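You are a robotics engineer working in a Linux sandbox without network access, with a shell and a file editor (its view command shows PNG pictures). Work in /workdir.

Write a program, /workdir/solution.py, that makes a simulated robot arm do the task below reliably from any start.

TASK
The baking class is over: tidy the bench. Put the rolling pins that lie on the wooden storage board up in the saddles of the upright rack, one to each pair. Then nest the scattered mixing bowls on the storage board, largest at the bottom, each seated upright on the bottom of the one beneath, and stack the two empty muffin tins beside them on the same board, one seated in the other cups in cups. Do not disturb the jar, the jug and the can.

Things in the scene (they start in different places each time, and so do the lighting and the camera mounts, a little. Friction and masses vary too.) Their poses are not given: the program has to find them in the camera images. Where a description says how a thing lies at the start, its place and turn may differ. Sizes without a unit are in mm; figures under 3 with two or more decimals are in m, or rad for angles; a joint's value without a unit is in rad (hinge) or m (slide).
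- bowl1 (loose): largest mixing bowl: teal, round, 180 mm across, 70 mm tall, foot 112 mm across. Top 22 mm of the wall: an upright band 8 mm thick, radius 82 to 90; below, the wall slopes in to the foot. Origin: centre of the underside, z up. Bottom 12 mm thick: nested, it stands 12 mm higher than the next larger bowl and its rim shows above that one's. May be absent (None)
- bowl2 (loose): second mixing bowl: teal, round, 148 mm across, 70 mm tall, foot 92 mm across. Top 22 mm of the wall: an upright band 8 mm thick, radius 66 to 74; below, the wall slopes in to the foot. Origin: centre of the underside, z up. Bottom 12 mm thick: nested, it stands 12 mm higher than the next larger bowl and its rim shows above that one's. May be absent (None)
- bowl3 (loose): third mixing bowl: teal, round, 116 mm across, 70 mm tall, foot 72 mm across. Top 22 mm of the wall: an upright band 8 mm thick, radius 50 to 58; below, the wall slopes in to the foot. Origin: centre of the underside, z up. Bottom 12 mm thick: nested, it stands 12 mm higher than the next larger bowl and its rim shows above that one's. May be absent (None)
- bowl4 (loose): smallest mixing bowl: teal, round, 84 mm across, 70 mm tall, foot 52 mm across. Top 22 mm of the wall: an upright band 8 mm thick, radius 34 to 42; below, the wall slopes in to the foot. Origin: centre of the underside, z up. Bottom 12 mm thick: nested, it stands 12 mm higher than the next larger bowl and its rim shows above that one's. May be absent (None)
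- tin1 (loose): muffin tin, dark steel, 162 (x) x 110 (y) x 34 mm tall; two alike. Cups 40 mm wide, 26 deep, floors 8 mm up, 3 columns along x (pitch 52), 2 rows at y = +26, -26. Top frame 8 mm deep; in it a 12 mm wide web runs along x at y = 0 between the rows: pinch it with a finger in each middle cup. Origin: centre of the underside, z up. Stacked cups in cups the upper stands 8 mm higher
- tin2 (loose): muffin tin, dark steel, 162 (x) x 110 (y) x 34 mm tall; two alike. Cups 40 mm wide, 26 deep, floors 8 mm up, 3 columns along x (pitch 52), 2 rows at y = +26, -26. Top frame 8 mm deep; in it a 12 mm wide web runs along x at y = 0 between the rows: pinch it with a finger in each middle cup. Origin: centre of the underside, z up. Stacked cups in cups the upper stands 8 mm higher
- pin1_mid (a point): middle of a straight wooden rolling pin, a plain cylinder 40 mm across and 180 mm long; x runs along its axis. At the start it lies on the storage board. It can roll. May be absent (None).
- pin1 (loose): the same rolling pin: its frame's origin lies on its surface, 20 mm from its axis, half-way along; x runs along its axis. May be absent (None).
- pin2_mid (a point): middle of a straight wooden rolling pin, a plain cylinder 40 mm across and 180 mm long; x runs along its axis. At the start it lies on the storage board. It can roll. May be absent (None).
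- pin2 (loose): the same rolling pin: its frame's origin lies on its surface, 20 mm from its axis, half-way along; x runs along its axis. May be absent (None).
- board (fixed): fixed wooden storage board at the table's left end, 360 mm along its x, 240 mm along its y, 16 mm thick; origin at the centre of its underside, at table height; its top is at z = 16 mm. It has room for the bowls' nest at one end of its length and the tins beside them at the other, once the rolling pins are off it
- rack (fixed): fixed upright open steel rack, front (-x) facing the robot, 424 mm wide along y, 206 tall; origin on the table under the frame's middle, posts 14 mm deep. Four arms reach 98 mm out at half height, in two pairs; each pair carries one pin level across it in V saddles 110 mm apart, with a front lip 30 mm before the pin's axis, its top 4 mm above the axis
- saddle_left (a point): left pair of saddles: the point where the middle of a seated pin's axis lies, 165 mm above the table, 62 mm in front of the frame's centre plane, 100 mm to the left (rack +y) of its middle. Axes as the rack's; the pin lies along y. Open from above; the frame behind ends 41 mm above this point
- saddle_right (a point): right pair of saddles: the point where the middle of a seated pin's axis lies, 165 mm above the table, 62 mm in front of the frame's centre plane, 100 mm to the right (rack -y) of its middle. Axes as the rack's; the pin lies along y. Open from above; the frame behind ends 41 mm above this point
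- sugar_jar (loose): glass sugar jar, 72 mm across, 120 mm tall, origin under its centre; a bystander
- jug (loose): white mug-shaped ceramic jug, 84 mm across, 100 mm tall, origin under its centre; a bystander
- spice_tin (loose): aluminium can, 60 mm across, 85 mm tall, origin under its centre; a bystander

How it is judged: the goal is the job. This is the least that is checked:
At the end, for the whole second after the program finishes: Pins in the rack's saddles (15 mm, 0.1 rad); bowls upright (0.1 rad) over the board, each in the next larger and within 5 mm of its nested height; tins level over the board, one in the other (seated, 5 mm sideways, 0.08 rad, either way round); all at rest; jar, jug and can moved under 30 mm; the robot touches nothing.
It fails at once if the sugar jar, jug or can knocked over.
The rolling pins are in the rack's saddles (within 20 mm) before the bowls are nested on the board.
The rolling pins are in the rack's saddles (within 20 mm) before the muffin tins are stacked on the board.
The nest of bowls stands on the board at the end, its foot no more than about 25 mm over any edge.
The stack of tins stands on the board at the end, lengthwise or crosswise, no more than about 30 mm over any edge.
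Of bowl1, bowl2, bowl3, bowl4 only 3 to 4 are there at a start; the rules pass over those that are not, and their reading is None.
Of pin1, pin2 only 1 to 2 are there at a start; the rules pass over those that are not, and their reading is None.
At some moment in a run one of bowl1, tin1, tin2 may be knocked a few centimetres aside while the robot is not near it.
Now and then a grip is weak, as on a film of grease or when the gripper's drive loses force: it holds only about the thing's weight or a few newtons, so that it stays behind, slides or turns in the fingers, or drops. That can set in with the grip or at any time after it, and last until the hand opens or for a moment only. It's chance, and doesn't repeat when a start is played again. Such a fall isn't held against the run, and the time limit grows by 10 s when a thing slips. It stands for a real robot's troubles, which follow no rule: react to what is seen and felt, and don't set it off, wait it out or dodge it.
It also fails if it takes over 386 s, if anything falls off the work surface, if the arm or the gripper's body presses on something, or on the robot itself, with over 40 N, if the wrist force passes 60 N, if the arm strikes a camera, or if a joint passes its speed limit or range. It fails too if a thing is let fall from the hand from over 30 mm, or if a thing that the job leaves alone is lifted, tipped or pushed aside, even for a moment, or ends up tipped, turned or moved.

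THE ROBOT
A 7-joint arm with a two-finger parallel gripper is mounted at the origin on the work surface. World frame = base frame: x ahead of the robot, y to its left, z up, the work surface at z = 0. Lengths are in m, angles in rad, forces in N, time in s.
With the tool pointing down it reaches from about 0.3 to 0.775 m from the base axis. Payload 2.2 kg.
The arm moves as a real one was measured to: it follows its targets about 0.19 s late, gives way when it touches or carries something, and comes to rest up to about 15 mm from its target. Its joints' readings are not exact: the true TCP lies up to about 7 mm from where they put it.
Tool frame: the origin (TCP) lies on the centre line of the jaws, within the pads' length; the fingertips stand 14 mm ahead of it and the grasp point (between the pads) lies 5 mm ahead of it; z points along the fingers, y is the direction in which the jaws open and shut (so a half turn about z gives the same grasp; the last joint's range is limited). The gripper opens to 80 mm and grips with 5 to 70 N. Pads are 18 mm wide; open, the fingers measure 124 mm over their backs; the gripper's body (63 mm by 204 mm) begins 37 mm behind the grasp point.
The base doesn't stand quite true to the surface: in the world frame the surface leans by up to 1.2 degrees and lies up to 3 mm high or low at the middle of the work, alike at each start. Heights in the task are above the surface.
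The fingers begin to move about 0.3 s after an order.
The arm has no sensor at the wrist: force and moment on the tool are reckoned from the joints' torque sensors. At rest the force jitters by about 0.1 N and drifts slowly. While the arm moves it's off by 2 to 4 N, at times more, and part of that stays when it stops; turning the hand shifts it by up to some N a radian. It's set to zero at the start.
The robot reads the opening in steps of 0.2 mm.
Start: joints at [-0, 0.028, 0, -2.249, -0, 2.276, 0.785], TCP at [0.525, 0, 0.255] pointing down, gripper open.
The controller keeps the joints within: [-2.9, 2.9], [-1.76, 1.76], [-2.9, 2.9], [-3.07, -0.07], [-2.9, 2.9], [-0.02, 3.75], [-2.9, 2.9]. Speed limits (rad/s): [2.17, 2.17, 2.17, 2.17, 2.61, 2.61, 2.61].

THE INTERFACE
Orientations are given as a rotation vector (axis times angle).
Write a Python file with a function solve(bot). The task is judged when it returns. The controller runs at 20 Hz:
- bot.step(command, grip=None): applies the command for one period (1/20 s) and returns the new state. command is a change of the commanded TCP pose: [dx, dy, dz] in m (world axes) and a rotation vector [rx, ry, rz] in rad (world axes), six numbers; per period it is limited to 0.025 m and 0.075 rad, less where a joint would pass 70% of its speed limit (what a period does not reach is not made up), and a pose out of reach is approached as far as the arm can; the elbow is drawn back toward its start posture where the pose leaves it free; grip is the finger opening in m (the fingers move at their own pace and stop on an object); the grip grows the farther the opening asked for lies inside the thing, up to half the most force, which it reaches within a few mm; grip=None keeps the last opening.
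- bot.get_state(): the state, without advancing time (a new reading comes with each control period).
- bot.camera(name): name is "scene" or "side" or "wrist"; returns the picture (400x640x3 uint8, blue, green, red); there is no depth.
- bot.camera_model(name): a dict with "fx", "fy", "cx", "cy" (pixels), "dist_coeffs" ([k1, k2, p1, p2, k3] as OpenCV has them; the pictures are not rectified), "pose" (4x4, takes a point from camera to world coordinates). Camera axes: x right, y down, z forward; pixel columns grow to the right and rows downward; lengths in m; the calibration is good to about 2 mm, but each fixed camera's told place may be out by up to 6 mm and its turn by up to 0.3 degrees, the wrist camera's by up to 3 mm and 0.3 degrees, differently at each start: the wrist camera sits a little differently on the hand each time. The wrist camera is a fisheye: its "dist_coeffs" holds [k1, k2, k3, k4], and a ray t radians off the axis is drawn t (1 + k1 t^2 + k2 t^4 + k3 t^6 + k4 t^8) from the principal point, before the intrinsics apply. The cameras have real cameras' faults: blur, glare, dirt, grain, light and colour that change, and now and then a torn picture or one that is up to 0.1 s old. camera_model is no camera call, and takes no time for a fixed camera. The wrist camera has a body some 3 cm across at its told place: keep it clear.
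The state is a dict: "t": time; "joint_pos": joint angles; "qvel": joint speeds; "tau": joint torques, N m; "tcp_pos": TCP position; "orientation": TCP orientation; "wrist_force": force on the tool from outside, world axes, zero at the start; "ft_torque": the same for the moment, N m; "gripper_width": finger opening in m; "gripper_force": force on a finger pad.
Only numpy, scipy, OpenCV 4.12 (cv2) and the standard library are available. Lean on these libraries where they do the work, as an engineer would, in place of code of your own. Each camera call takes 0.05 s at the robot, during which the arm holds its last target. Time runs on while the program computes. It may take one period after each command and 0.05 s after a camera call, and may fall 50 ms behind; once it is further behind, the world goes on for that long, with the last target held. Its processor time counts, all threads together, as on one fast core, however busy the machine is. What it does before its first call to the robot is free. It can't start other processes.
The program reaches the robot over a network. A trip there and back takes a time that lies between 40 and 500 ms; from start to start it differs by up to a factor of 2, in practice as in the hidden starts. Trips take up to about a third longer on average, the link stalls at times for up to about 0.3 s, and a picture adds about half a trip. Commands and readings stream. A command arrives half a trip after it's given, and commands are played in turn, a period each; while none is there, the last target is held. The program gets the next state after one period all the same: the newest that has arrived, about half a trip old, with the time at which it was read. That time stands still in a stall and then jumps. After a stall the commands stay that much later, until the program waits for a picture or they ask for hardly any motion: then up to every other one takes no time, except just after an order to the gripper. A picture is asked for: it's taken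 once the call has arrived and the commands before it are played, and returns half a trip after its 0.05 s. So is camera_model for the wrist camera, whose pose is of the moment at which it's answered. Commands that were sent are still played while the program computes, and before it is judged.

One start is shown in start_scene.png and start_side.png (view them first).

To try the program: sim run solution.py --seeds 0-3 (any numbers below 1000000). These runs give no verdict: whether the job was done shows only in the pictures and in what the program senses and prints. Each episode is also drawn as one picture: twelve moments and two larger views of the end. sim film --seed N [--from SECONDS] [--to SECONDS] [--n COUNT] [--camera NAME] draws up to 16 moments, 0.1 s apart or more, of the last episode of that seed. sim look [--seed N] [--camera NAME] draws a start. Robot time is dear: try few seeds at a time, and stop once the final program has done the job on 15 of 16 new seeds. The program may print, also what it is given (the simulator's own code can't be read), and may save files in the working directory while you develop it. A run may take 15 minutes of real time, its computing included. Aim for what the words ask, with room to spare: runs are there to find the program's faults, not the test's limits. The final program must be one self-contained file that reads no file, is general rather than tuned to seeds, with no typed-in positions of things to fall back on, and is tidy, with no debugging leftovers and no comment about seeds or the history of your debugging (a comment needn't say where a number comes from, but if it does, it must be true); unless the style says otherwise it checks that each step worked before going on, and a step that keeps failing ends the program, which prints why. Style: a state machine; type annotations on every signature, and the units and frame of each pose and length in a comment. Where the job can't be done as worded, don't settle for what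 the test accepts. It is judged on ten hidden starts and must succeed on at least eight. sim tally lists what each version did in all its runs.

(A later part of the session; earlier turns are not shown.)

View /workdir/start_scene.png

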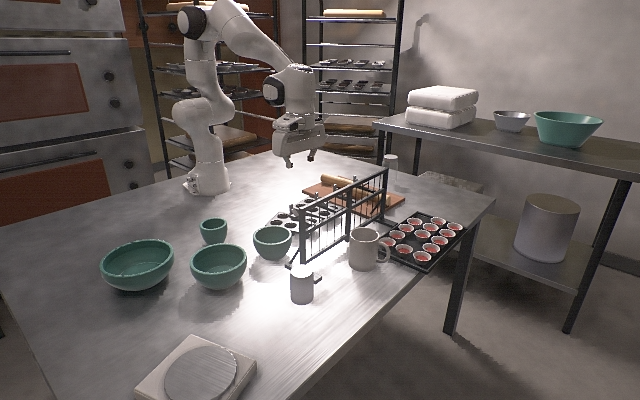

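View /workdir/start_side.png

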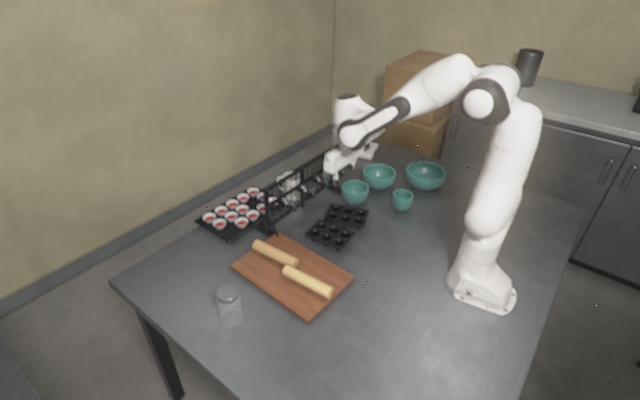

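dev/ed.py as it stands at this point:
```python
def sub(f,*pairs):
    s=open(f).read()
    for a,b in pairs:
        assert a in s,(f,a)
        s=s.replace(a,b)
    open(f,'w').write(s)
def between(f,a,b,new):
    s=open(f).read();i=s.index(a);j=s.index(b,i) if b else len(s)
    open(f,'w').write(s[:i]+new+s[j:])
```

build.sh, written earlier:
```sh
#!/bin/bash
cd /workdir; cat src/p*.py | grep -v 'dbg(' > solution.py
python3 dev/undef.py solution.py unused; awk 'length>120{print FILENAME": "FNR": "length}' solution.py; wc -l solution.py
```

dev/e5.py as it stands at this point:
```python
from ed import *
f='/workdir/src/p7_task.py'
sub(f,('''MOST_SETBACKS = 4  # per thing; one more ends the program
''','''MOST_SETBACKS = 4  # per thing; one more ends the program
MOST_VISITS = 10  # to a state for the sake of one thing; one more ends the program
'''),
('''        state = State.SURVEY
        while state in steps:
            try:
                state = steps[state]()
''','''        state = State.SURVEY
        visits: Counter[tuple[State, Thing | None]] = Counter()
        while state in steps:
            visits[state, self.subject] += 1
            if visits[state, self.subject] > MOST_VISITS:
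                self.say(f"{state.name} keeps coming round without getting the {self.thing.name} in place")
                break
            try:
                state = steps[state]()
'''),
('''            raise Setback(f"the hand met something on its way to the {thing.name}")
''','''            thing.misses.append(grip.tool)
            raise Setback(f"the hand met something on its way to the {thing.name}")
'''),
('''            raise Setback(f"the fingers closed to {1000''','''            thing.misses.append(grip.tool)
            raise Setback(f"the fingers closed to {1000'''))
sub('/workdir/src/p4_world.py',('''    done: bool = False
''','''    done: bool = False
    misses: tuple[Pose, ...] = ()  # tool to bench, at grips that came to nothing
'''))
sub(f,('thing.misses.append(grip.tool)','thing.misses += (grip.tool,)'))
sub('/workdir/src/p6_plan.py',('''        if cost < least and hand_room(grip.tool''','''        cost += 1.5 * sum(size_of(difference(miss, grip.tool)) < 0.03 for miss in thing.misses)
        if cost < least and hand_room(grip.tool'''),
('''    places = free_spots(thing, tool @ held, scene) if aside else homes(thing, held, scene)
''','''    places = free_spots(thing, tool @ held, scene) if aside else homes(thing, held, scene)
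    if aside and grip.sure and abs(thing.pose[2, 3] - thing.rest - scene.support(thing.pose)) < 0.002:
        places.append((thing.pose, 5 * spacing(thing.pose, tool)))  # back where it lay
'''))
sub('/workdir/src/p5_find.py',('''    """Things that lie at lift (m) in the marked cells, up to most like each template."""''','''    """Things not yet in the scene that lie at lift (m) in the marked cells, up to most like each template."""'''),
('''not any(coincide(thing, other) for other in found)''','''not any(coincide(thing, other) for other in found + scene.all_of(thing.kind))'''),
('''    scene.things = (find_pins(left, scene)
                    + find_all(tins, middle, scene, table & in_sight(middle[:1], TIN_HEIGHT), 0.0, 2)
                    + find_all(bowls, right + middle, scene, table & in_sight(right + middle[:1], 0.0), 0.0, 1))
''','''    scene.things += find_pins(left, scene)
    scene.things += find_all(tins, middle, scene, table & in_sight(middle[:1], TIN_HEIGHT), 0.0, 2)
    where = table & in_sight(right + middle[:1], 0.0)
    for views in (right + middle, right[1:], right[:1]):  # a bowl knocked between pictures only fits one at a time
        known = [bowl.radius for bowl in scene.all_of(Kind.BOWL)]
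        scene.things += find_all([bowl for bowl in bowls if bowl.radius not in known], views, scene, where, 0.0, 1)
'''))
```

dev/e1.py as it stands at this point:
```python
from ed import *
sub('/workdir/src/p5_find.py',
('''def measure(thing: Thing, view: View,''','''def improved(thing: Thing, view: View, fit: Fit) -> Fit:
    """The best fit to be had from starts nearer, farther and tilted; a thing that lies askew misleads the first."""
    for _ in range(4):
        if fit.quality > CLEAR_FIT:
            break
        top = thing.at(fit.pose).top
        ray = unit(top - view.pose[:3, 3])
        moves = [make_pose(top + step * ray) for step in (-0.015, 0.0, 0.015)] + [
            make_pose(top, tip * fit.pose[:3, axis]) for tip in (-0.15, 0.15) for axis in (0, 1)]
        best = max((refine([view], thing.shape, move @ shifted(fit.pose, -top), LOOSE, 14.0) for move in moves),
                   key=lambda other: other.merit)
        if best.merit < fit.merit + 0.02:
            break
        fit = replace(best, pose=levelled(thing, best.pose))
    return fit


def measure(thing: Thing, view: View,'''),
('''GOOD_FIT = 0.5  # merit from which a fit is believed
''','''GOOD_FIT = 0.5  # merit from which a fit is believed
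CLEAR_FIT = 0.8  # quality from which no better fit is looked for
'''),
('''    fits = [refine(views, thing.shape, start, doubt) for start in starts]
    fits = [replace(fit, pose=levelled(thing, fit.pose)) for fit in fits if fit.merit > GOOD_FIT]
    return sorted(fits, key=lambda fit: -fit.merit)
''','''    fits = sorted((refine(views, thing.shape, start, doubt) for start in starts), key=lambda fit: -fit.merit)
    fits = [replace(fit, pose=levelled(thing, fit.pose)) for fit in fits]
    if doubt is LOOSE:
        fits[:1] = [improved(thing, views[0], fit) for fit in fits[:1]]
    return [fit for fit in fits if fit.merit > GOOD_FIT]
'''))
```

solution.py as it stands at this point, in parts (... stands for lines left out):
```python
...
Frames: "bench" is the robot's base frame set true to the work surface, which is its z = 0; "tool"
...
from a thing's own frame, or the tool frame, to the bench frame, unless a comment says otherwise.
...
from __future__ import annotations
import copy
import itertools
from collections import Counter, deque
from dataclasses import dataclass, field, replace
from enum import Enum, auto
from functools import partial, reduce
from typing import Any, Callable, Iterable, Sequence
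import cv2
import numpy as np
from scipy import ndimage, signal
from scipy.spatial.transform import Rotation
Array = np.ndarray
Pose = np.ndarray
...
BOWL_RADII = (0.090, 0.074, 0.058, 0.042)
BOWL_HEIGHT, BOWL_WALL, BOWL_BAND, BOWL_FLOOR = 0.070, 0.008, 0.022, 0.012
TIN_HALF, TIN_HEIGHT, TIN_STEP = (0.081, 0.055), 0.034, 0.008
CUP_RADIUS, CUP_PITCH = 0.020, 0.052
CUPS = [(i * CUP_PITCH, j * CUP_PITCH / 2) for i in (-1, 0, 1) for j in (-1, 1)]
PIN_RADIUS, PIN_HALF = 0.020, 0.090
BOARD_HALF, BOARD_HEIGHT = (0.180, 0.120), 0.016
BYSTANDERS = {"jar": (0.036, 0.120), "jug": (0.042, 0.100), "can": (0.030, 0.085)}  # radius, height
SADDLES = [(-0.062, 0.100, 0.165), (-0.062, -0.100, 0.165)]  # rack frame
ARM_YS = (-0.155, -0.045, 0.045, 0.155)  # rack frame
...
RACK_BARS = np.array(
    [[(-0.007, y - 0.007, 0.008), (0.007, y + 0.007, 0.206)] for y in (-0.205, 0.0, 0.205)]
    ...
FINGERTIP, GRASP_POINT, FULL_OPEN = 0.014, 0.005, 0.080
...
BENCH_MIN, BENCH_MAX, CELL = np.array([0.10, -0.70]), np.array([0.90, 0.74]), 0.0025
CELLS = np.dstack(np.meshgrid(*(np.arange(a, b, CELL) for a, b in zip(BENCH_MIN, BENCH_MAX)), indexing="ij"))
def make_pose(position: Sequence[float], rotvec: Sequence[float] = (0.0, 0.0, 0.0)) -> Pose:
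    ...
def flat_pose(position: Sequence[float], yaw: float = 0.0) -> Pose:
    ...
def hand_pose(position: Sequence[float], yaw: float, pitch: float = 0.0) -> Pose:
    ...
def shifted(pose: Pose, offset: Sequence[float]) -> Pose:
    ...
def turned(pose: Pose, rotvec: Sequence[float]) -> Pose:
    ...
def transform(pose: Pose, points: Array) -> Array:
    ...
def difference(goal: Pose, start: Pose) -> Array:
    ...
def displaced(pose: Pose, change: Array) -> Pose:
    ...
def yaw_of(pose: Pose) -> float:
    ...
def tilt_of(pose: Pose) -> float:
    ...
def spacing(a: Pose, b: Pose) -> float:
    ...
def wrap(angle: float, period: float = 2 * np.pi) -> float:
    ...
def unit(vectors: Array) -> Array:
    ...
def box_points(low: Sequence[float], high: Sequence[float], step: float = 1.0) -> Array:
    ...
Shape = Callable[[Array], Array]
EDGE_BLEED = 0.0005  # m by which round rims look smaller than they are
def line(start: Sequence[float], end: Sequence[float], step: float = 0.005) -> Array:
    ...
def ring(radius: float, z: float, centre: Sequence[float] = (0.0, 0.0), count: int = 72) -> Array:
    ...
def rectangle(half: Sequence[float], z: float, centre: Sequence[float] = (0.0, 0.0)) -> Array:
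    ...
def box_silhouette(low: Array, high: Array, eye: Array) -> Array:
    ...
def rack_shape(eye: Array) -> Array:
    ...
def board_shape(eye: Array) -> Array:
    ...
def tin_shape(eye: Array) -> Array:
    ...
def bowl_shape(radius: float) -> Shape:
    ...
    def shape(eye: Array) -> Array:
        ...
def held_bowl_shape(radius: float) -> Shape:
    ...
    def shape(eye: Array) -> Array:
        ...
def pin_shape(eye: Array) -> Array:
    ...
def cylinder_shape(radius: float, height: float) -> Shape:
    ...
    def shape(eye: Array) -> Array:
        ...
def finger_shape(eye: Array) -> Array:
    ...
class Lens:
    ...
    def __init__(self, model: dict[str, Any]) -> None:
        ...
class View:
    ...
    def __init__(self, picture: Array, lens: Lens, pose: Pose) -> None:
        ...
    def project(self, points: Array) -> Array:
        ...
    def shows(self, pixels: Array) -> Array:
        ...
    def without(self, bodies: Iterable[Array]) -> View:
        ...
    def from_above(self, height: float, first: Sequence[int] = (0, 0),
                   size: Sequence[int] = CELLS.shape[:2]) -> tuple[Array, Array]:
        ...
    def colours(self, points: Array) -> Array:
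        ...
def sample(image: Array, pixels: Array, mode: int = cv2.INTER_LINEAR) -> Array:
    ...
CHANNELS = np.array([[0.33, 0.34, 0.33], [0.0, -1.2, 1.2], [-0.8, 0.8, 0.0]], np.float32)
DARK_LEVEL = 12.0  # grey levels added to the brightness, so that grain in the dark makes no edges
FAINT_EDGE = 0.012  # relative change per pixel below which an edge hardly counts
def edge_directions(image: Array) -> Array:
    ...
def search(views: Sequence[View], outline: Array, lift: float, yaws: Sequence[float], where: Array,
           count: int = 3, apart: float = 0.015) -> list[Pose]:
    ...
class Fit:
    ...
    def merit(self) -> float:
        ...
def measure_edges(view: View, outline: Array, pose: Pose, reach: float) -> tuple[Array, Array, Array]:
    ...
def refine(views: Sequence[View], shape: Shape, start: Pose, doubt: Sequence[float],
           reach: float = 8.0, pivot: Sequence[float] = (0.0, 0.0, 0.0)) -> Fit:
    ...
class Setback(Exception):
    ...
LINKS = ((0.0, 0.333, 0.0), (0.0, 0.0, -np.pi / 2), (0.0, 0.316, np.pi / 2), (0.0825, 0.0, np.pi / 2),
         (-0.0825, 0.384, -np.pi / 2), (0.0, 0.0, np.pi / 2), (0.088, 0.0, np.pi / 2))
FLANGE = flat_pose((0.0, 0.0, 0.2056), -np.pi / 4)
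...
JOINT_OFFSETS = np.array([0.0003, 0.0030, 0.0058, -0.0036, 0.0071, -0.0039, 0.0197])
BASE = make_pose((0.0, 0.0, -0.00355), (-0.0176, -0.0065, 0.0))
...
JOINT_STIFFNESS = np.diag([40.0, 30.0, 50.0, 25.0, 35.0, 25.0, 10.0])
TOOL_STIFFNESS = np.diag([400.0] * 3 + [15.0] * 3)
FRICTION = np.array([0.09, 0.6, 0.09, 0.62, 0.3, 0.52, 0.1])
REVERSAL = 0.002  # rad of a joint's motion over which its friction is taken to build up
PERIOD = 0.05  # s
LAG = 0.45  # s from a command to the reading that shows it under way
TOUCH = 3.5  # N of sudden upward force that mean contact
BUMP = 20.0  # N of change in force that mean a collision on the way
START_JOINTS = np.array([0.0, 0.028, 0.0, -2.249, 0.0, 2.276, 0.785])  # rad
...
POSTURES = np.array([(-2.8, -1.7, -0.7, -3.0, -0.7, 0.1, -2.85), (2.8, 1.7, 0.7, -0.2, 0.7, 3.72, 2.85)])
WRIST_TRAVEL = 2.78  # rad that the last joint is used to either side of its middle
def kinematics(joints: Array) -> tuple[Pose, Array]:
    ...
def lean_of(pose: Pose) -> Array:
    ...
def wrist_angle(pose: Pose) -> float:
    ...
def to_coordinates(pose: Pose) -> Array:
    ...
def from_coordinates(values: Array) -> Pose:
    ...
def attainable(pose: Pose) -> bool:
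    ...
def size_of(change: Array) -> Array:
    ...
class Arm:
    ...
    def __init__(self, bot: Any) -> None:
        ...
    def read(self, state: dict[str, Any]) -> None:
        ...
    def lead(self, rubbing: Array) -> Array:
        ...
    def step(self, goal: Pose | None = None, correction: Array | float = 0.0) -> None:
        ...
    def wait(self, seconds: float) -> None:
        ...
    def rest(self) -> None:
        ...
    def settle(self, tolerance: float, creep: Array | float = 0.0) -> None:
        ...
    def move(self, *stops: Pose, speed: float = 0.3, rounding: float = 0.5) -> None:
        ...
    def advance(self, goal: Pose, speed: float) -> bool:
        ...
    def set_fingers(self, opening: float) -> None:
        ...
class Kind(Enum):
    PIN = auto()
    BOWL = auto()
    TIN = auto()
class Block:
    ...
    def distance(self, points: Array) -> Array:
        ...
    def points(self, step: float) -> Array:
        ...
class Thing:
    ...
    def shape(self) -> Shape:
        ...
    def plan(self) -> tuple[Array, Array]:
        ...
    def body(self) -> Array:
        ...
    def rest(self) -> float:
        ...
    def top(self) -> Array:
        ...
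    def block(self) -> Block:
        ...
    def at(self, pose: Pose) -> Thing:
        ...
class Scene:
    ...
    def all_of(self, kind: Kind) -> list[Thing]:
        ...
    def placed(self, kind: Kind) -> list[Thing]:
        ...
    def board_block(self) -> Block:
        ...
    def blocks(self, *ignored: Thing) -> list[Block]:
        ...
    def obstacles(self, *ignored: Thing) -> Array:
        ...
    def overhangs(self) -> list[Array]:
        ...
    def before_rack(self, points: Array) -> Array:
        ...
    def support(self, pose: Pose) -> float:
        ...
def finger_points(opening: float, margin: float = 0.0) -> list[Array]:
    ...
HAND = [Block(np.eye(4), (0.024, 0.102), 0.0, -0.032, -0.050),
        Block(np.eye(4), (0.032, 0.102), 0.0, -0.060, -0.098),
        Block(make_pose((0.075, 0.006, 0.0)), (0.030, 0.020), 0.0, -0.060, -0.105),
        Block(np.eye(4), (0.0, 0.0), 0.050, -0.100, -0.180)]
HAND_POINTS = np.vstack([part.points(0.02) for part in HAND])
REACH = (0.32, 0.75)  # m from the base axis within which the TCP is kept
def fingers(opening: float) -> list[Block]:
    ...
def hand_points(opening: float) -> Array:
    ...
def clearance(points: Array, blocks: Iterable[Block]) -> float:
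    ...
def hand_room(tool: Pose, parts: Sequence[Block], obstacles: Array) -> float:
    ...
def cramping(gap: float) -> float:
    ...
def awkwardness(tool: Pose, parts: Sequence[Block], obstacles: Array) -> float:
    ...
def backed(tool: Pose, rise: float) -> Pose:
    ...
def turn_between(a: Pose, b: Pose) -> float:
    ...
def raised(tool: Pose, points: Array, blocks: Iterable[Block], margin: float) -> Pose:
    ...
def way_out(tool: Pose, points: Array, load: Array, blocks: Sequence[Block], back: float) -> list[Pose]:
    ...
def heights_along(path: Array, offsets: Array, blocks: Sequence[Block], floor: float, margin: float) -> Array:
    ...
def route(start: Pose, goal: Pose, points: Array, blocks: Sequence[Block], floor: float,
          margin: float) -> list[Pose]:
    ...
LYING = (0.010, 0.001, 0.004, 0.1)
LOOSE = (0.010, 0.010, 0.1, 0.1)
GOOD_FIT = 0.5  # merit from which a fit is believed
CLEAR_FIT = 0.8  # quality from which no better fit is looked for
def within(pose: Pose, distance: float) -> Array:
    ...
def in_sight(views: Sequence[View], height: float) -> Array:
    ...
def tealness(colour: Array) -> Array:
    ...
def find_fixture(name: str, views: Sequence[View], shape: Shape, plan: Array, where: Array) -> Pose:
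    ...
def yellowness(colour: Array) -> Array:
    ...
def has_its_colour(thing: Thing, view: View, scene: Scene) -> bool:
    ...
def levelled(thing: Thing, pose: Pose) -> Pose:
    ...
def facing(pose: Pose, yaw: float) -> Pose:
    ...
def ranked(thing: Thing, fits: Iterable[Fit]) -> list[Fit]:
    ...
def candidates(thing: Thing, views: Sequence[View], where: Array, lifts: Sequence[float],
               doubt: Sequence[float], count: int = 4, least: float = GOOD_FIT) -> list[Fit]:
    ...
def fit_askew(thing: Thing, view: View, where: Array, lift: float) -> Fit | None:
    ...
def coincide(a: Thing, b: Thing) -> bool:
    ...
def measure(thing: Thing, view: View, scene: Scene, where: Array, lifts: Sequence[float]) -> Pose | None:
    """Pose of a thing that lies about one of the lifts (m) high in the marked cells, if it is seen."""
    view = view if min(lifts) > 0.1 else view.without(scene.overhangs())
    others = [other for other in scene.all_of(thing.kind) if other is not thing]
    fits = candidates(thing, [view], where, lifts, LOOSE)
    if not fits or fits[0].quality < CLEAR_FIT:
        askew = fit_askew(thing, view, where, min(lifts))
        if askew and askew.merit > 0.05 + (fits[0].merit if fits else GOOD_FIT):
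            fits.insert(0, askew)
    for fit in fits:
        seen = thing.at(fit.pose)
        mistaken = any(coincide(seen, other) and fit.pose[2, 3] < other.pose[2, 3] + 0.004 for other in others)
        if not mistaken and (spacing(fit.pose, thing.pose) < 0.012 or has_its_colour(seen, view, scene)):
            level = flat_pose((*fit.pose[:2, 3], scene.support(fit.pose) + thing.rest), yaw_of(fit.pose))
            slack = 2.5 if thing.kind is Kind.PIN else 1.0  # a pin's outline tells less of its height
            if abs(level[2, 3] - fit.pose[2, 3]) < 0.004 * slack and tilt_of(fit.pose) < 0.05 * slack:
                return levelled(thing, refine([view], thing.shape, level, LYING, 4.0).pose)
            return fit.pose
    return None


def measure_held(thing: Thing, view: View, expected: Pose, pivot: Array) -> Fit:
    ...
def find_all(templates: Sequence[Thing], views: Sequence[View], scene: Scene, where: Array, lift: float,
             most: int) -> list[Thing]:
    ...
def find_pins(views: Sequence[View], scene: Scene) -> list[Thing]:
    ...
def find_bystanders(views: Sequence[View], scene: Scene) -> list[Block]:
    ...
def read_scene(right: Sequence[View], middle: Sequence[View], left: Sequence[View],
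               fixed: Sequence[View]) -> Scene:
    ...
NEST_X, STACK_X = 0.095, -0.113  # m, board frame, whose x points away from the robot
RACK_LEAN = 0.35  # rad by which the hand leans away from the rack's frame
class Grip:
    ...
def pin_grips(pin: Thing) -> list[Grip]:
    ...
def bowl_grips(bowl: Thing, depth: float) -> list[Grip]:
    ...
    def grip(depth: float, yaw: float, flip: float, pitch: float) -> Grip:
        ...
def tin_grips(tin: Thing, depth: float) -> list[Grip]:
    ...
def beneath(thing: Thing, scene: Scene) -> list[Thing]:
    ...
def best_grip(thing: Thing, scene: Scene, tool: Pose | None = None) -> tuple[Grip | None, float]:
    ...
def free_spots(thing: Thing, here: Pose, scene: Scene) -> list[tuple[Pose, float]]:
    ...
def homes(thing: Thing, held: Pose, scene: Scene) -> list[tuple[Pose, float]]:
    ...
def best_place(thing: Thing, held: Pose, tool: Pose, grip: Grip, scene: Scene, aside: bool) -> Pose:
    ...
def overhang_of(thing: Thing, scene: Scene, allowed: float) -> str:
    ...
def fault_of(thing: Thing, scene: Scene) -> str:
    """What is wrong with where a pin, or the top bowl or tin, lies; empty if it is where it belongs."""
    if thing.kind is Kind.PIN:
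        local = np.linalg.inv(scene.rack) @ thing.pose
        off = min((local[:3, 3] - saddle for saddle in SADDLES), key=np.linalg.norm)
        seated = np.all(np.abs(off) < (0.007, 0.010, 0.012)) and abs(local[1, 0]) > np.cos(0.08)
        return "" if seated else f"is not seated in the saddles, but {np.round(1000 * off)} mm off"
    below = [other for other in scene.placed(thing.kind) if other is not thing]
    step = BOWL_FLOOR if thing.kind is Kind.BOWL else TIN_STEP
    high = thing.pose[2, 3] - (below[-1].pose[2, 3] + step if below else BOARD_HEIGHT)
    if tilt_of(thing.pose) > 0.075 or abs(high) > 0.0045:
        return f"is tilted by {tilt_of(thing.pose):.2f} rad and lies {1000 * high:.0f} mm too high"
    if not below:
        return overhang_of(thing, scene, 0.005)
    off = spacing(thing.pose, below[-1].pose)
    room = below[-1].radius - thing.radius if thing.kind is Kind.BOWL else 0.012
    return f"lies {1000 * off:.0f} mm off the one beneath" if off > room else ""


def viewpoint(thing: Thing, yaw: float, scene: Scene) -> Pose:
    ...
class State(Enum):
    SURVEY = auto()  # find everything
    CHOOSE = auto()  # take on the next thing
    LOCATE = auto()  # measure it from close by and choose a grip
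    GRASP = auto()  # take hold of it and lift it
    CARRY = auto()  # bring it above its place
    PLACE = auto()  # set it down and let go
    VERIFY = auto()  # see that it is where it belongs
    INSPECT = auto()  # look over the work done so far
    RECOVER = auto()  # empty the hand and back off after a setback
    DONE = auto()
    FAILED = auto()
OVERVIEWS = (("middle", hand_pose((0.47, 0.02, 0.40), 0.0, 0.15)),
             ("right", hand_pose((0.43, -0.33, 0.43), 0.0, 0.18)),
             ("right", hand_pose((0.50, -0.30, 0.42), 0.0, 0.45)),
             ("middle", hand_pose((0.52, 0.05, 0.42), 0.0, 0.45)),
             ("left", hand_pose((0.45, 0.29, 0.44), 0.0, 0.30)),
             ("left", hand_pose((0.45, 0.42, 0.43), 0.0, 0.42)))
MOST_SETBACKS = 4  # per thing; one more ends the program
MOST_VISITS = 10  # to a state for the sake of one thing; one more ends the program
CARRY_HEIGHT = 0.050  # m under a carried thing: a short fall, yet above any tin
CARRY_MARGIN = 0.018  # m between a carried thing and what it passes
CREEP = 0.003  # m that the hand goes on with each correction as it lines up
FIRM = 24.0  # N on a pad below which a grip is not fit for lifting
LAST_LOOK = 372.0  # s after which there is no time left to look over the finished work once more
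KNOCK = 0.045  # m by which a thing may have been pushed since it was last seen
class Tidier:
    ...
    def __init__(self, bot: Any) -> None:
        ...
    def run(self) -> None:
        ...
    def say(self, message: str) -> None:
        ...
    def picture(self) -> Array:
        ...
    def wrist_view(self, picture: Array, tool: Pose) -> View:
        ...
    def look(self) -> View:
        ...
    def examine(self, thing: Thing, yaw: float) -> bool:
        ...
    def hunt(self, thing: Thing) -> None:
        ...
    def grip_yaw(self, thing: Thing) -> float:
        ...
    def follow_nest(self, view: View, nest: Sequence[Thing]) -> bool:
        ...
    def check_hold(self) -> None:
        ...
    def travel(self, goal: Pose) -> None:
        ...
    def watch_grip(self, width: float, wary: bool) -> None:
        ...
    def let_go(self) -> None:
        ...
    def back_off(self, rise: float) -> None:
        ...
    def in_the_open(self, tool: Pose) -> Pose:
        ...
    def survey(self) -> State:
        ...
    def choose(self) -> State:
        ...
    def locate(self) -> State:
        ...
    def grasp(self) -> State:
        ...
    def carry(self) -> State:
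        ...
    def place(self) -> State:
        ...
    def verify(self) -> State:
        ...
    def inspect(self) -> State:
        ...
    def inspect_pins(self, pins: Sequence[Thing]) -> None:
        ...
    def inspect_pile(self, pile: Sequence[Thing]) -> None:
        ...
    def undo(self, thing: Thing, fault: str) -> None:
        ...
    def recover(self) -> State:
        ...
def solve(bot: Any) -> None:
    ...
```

Call bash:
```json
{"restart": true}
```

```bash
cd /workdir && cp solution.py dev/v17.py && python3 - <<'E'
import sys,types
pairs=[]
ed=types.ModuleType('ed');ed.sub=lambda f,*p:pairs.extend(p);ed.__all__=['sub'];sys.modules['ed']=ed
exec(open('dev/e5.py').read())
s=open('solution.py').read()
for a,b in reversed(pairs):
    assert b in s,b
    s=s.replace(b,a)
compile(s,'v16','exec');open('dev/v16.py','w').write(s);print('v16 lines',s.count('\n'))
E
grep -n -i -E "dbg|VERBOSE|seed|debug|TODO|open\(|print\(" solution.py
python3 - <<'E'
import ast
t=ast.parse(open('/workdir/solution.py').read())
print('unannotated:',[n.name for n in ast.walk(t) if isinstance(n,ast.FunctionDef) and (n.returns is None or any(a.annotation is None and a.arg!='self' for a in n.args.args+([n.args.vararg] if n.args.vararg else [])))])
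E
timeout 400 sim run solution.py --seeds 103-106 | tee data/v2.log
```

```text
v16 lines 1751
1427:        print(f"{self.arm.time:5.1f} s  {message}")
1538:        arm.move(self.in_the_open(backed(arm.goal, rise)), speed=0.08, rounding=0.3)
1541:    def in_the_open(self, tool: Pose) -> Pose:
1613:        self.travel(self.in_the_open(hover))
unannotated: []
seed 103: ran (207.81 s, 10.8 s of it while the program computed)
  peaks (forces smoothed over 0.04 s; joint_speed as a share of its limit): {'wrist_N': 7.5, 'joint_speed': 0.7}
  printed:
     14.1 s  found pins: 1, bowls: 3, tins: 2
     41.5 s  the pin is in place
     71.9 s  the 148 mm bowl is in place
     98.3 s  the 116 mm bowl is in place
    123.0 s  the 84 mm bowl is in place
    143.1 s  the tin is in place
    197.8 s  the tin is in place
    206.3 s  the bench is tidy
seed 104: ran (199.11 s, 7.97 s of it while the program computed)
  peaks (forces smoothed over 0.04 s; joint_speed as a share of its limit): {'wrist_N': 9.87, 'joint_speed': 0.59}
  printed:
     13.7 s  found pins: 1, bowls: 3, tins: 2
     44.6 s  the pin is in place
     63.5 s  CARRY failed: the 180 mm bowl slipped in the fingers
     92.0 s  the 180 mm bowl is in place
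    118.7 s  the 148 mm bowl is in place
    144.6 s  the 84 mm bowl is in place
    166.7 s  the tin is in place
    190.9 s  the tin is in place
    197.6 s  the bench is tidy
seed 105: ran (204.05 s, 7.13 s of it while the program computed)
  peaks (forces smoothed over 0.04 s; joint_speed as a share of its limit): {'wrist_N': 8.28, 'joint_speed': 0.55}
  printed:
     15.2 s  found pins: 2, bowls: 4, tins: 2
     46.6 s  the pin is in place
     57.4 s  GRASP failed: the grip on the pin is weak, at 19 N
     85.0 s  the pin is in place
    119.7 s  VERIFY failed: the 180 mm bowl is tilted by 0.01 rad and lies 7 mm too high
    131.6 s  GRASP failed: the grip on the 180 mm bowl is weak, at 5 N
    156.7 s  VERIFY failed: the 180 mm bowl is tilted by 0.00 rad and lies 7 mm too high
    179.8 s  VERIFY failed: the 180 mm bowl is tilted by 0.00 rad and lies 7 mm too high
    202.6 s  VERIFY failed: the 180 mm bowl is tilted by 0.00 rad and lies 7 mm too high
    202.6 s  giving up, as that keeps failing
seed 106: ran (232.02 s, 10.38 s of it while the program computed)
  peaks (forces smoothed over 0.04 s; joint_speed as a share of its limit): {'wrist_N': 8.65, 'joint_speed': 0.57}
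  printed:
     15.3 s  found pins: 2, bowls: 3, tins: 2
     45.5 s  the pin is in place
     71.1 s  the pin is in place
    104.4 s  the 180 mm bowl is in place
    131.4 s  the 148 mm bowl is in place
    155.5 s  the 116 mm bowl is in place
    177.3 s  the tin is in place
    224.2 s  the tin is in place
    230.3 s  the bench is tidy
seed 103 drawn, picture: /workdir/pics/film_59_103.png
seed 104 drawn, picture: /workdir/pics/film_59_104.png
seed 105 drawn, picture: /workdir/pics/film_59_105.png
seed 106 drawn, picture: /workdir/pics/film_59_106.png
4 run
```

View /workdir/pics/film_59_105.png

```bash
cd /workdir && python3 -c "
import cv2,numpy as np
cv2.imwrite('m.png',np.vstack([cv2.imread(f'pics/film_59_{s}.png')[675:] for s in (103,104,106)]))"
```

View /workdir/m.png

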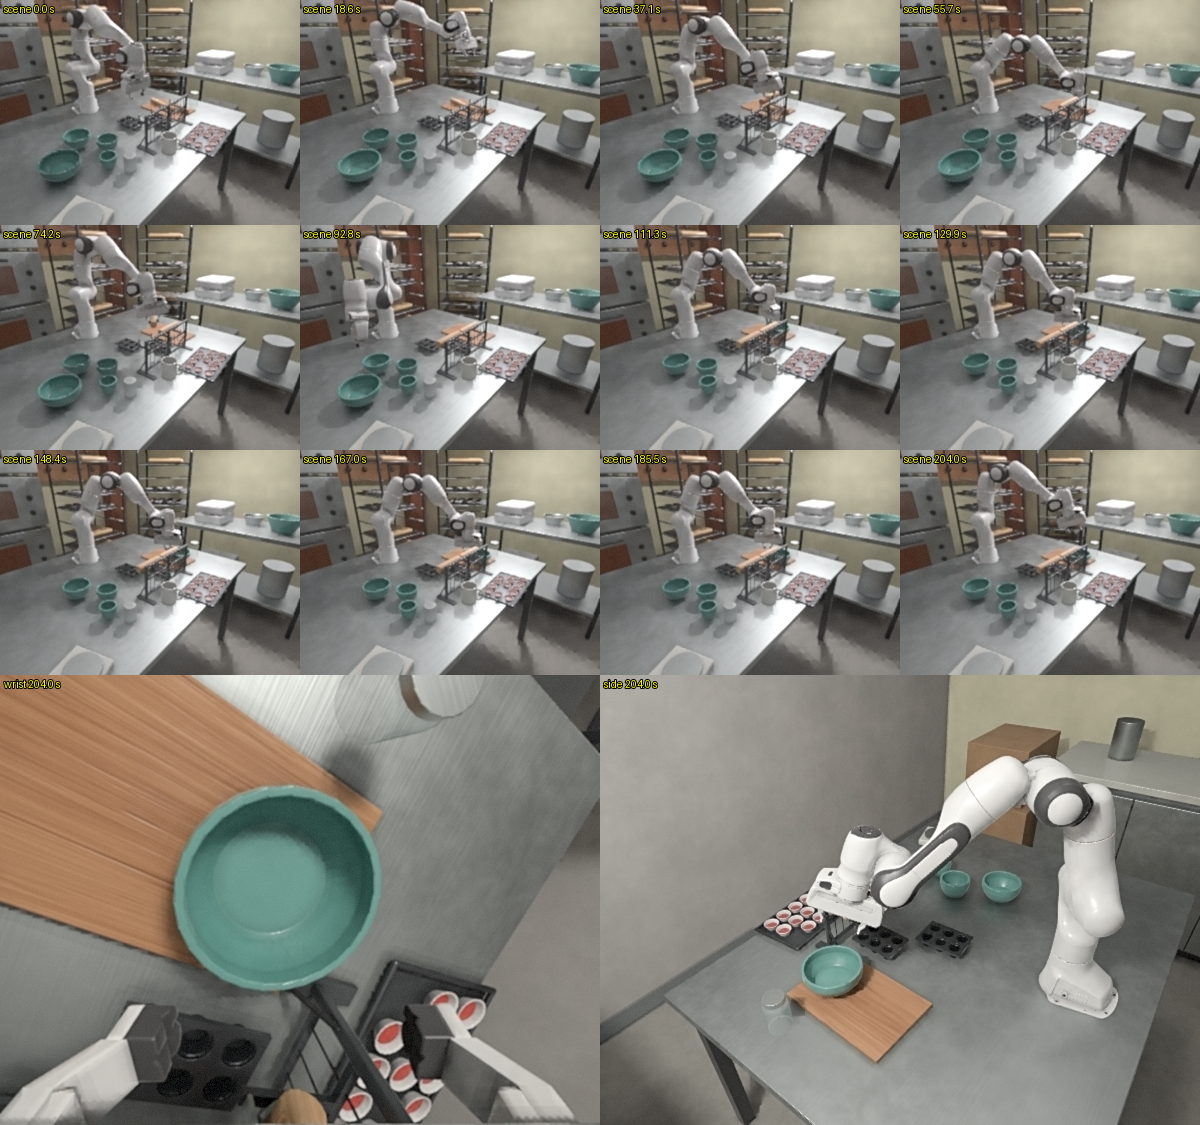

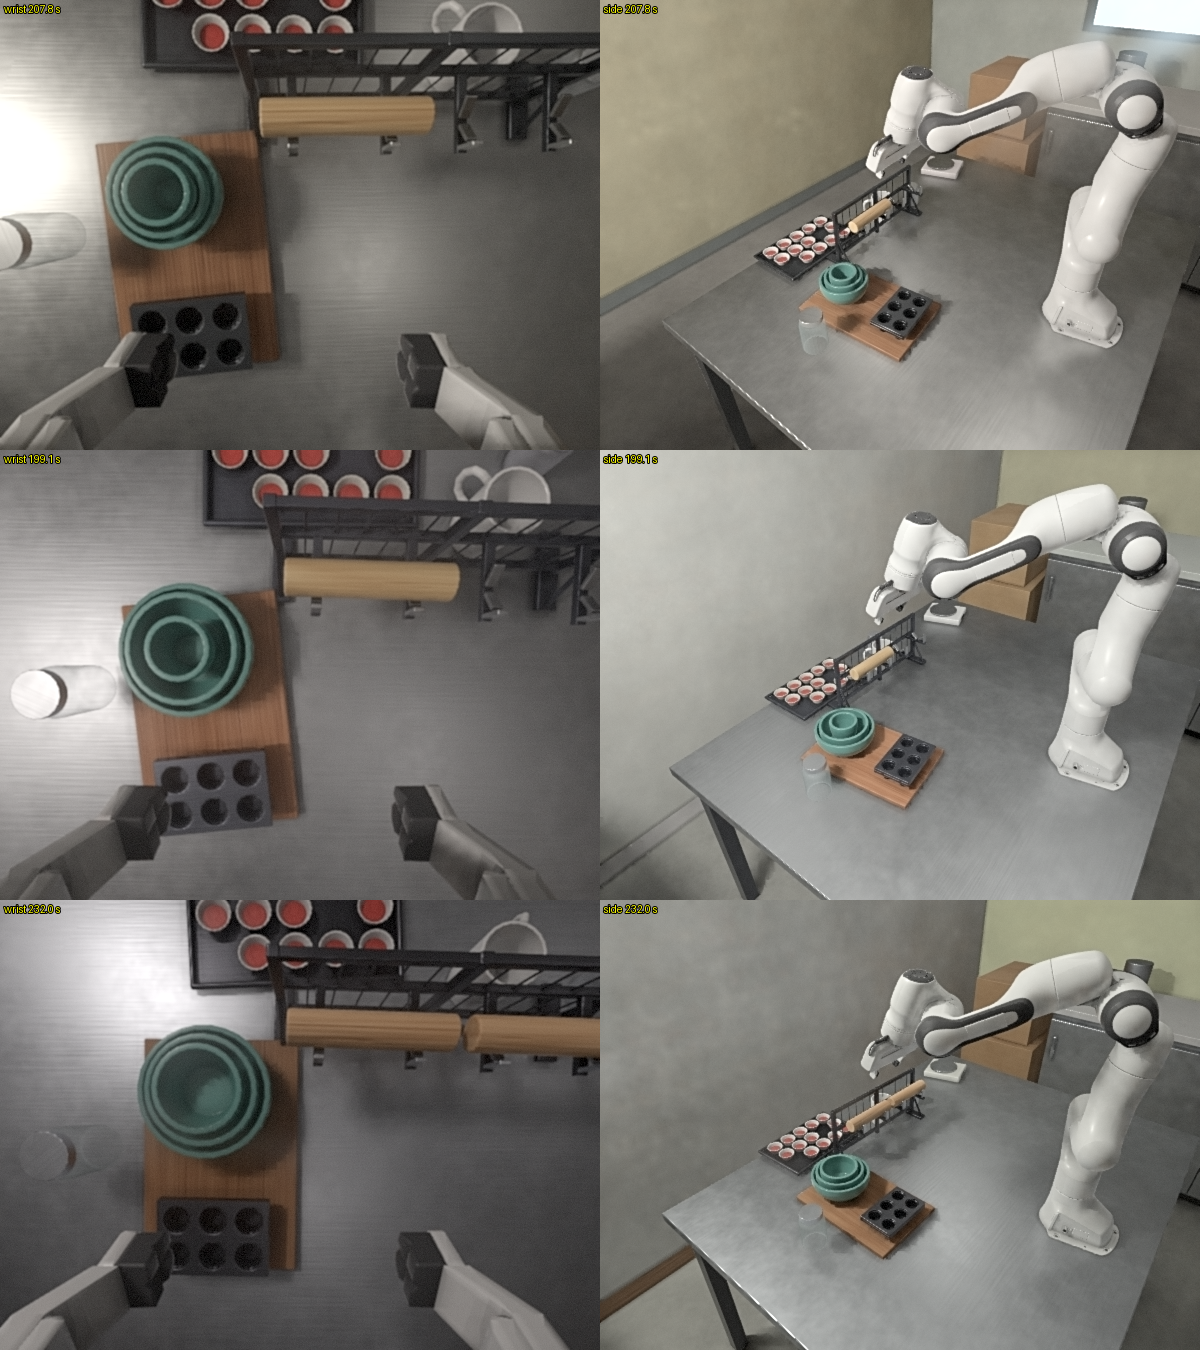

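```bash
cd /workdir && cat > dev/e6.py <<'E'
from ed import *
sub('/workdir/src/p6_plan.py',('''    if tilt_of(thing.pose) > 0.075 or abs(high) > 0.0045:
''','''    # The camera can misjudge a height by 7 mm; what is not seated also lies tilted, off centre or far too high.
    if tilt_of(thing.pose) > 0.075 or abs(high) > 0.010:
'''))
sub('/workdir/src/p5_find.py',('''            slack = 2.5 if thing.kind is Kind.PIN else 1.0  # a pin's outline tells less of its height
            if abs(level[2, 3] - fit.pose[2, 3]) < 0.004 * slack and tilt_of(fit.pose) < 0.05 * slack:
''','''            # Height (m) and tilt (rad) within which it is taken to lie flat on the board or the surface.
            rise, tilt = {Kind.PIN: (0.010, 0.125), Kind.BOWL: (0.008, 0.05), Kind.TIN: (0.004, 0.05)}[thing.kind]
            if abs(level[2, 3] - fit.pose[2, 3]) < rise and tilt_of(fit.pose) < tilt:
'''))
E
cd dev && python3 e6.py && cd .. && dev/build.sh && timeout 390 sim run solution.py --seeds 105,107,108,109 | tee data/v3.log
python3 -c "
import cv2,numpy as np,re
f=re.findall(r'picture: (\S+)',open('data/v3.log').read())
cv2.imwrite('m.png',np.vstack([cv2.imread(p)[675:] for p in f]))"; sim tally | tail -3
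```

View /workdir/m.png

```text
unused {'solve', 'Shape', 'Sequence', 'Pose', 'Any', 'Iterable', 'annotations'}
1768 solution.py
seed 105: ran (298.69 s, 9.73 s of it while the program computed)
  peaks (forces smoothed over 0.04 s; joint_speed as a share of its limit): {'wrist_N': 9.18, 'joint_speed': 0.55}
  printed:
     15.1 s  found pins: 2, bowls: 4, tins: 2
     45.7 s  the pin is in place
     72.5 s  the pin is in place
    106.9 s  the 180 mm bowl is in place
    134.4 s  the 148 mm bowl is in place
    160.6 s  the 116 mm bowl is in place
    173.9 s  GRASP failed: the 84 mm bowl is not seen to sit in the hand as it was gripped
    188.3 s  GRASP failed: the 84 mm bowl is not seen to sit in the hand as it was gripped
    218.4 s  the 84 mm bowl is in place
    244.3 s  the tin is in place
    290.3 s  the tin is in place
    297.2 s  the bench is tidy
seed 107: ran (181.66 s, 7.65 s of it while the program computed)
  peaks (forces smoothed over 0.04 s; joint_speed as a share of its limit): {'wrist_N': 8.93, 'joint_speed': 0.52}
  printed:
     14.1 s  found pins: 1, bowls: 3, tins: 2
     43.6 s  the pin is in place
     72.9 s  the 148 mm bowl is in place
     99.5 s  the 116 mm bowl is in place
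    123.7 s  the 84 mm bowl is in place
    150.8 s  the tin is in place
    173.2 s  the tin is in place
    180.2 s  the bench is tidy
seed 108: ran (217.09 s, 7.9 s of it while the program computed)
  peaks (forces smoothed over 0.04 s; joint_speed as a share of its limit): {'wrist_N': 7.5, 'joint_speed': 0.51}
  printed:
     14.6 s  found pins: 1, bowls: 4, tins: 2
     43.9 s  the pin is in place
     76.2 s  the 180 mm bowl is in place
    104.9 s  the 148 mm bowl is in place
    132.6 s  the 116 mm bowl is in place
    158.6 s  the 84 mm bowl is in place
    183.7 s  the tin is in place
    209.3 s  the tin is in place
    215.6 s  the bench is tidy
seed 109: ran (247.29 s, 9.72 s of it while the program computed)
  peaks (forces smoothed over 0.04 s; joint_speed as a share of its limit): {'wrist_N': 9.11, 'joint_speed': 0.57}
  printed:
     14.6 s  found pins: 2, bowls: 3, tins: 2
     44.8 s  the pin is in place
     70.4 s  the pin is in place
    100.6 s  the 180 mm bowl is in place
    114.0 s  CARRY failed: the 148 mm bowl slipped in the fingers
    142.8 s  the 148 mm bowl is in place
    167.8 s  the 116 mm bowl is in place
    192.0 s  the tin is in place
    239.7 s  the tin is in place
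    245.6 s  the bench is tidy
seed 105 drawn, picture: /workdir/pics/film_63_105.png
seed 107 drawn, picture: /workdir/pics/film_63_107.png
seed 108 drawn, picture: /workdir/pics/film_63_108.png
seed 109 drawn, picture: /workdir/pics/film_63_109.png
4 run
version 16, solution.py: 4 runs, on seeds 62,100-102; peak wrist force 9 N, highest fall 1 mm, largest shift of a thing to be left alone 0 mm
version 17, solution.py: 4 runs, on seeds 103-106; peak wrist force 10 N, highest fall 54 mm, largest shift of a thing to be left alone 0 mm
version 18, solution.py as it stands: 4 runs, on seeds 105,107-109; peak wrist force 9 N, highest fall 2 mm, largest shift of a thing to be left alone 0 mm
```

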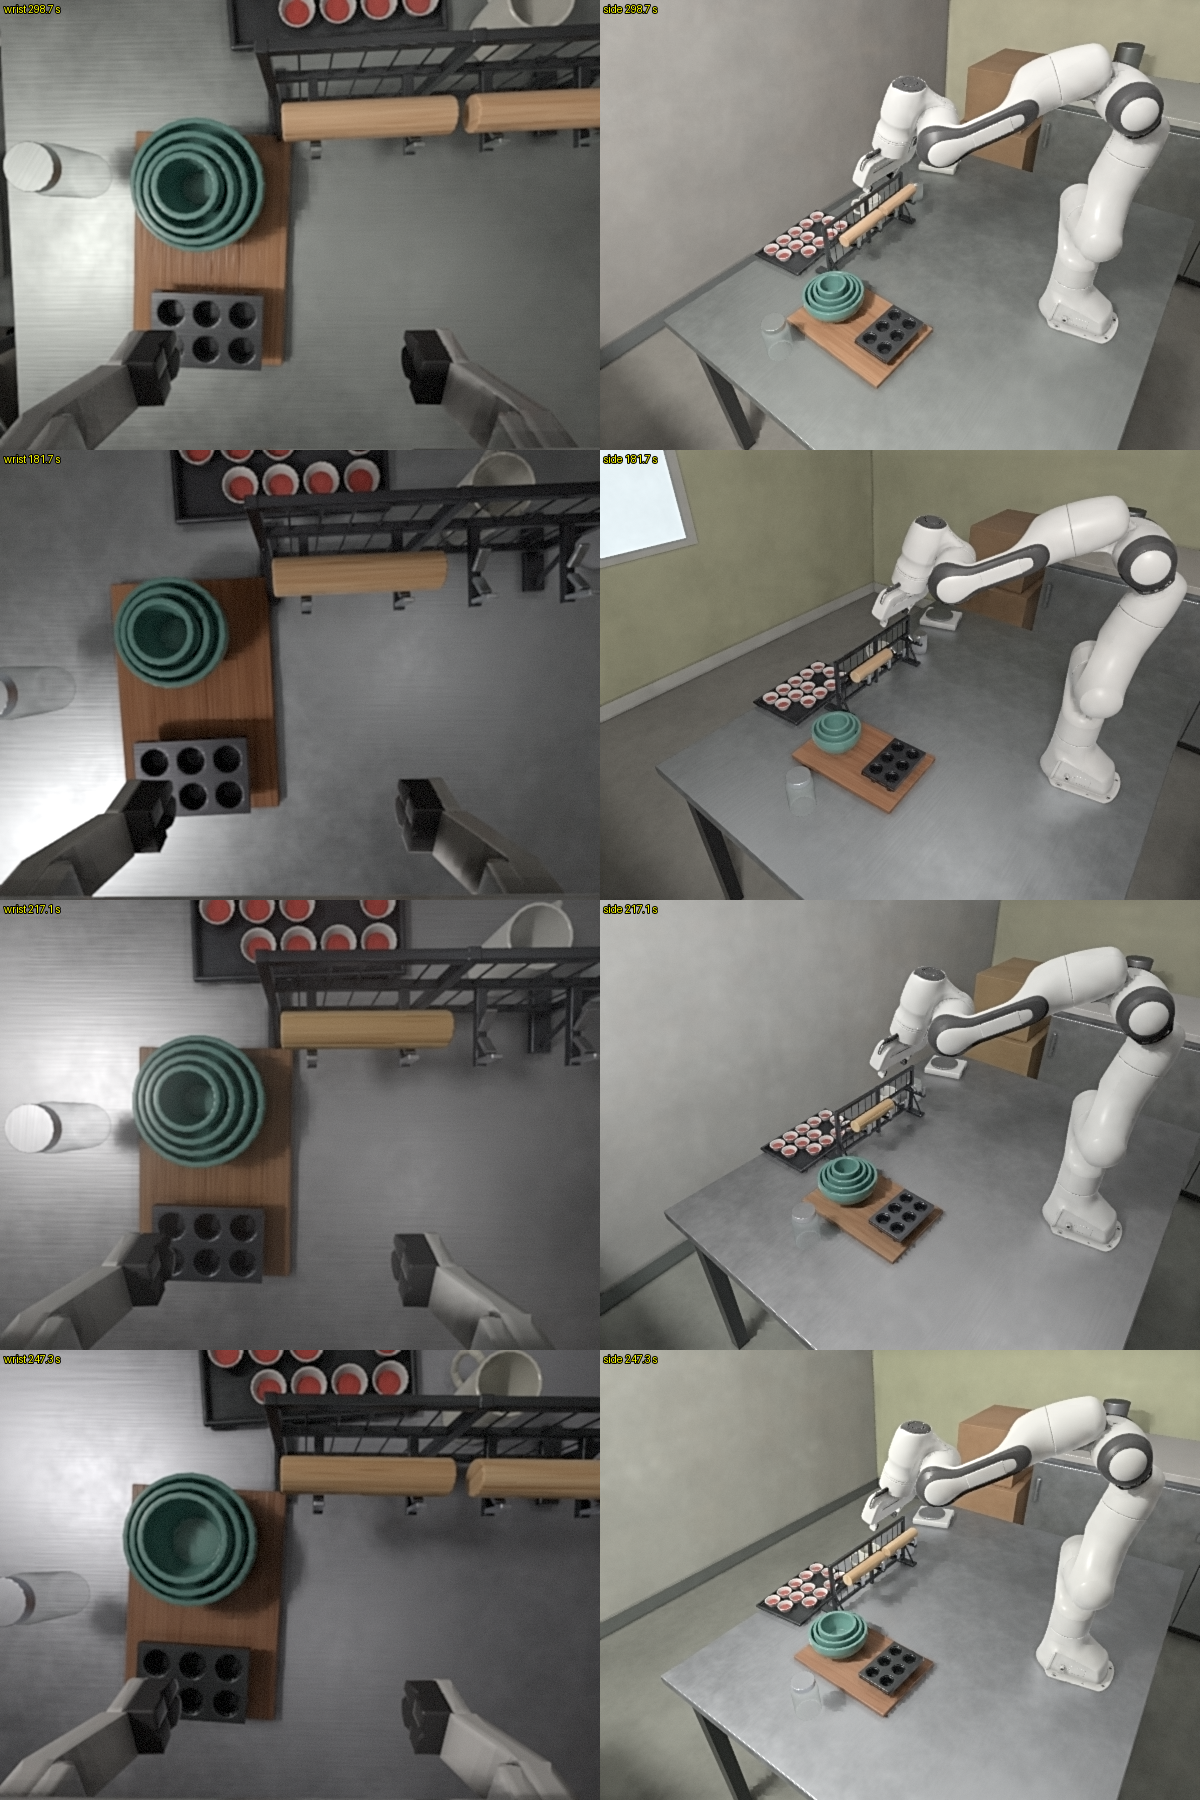

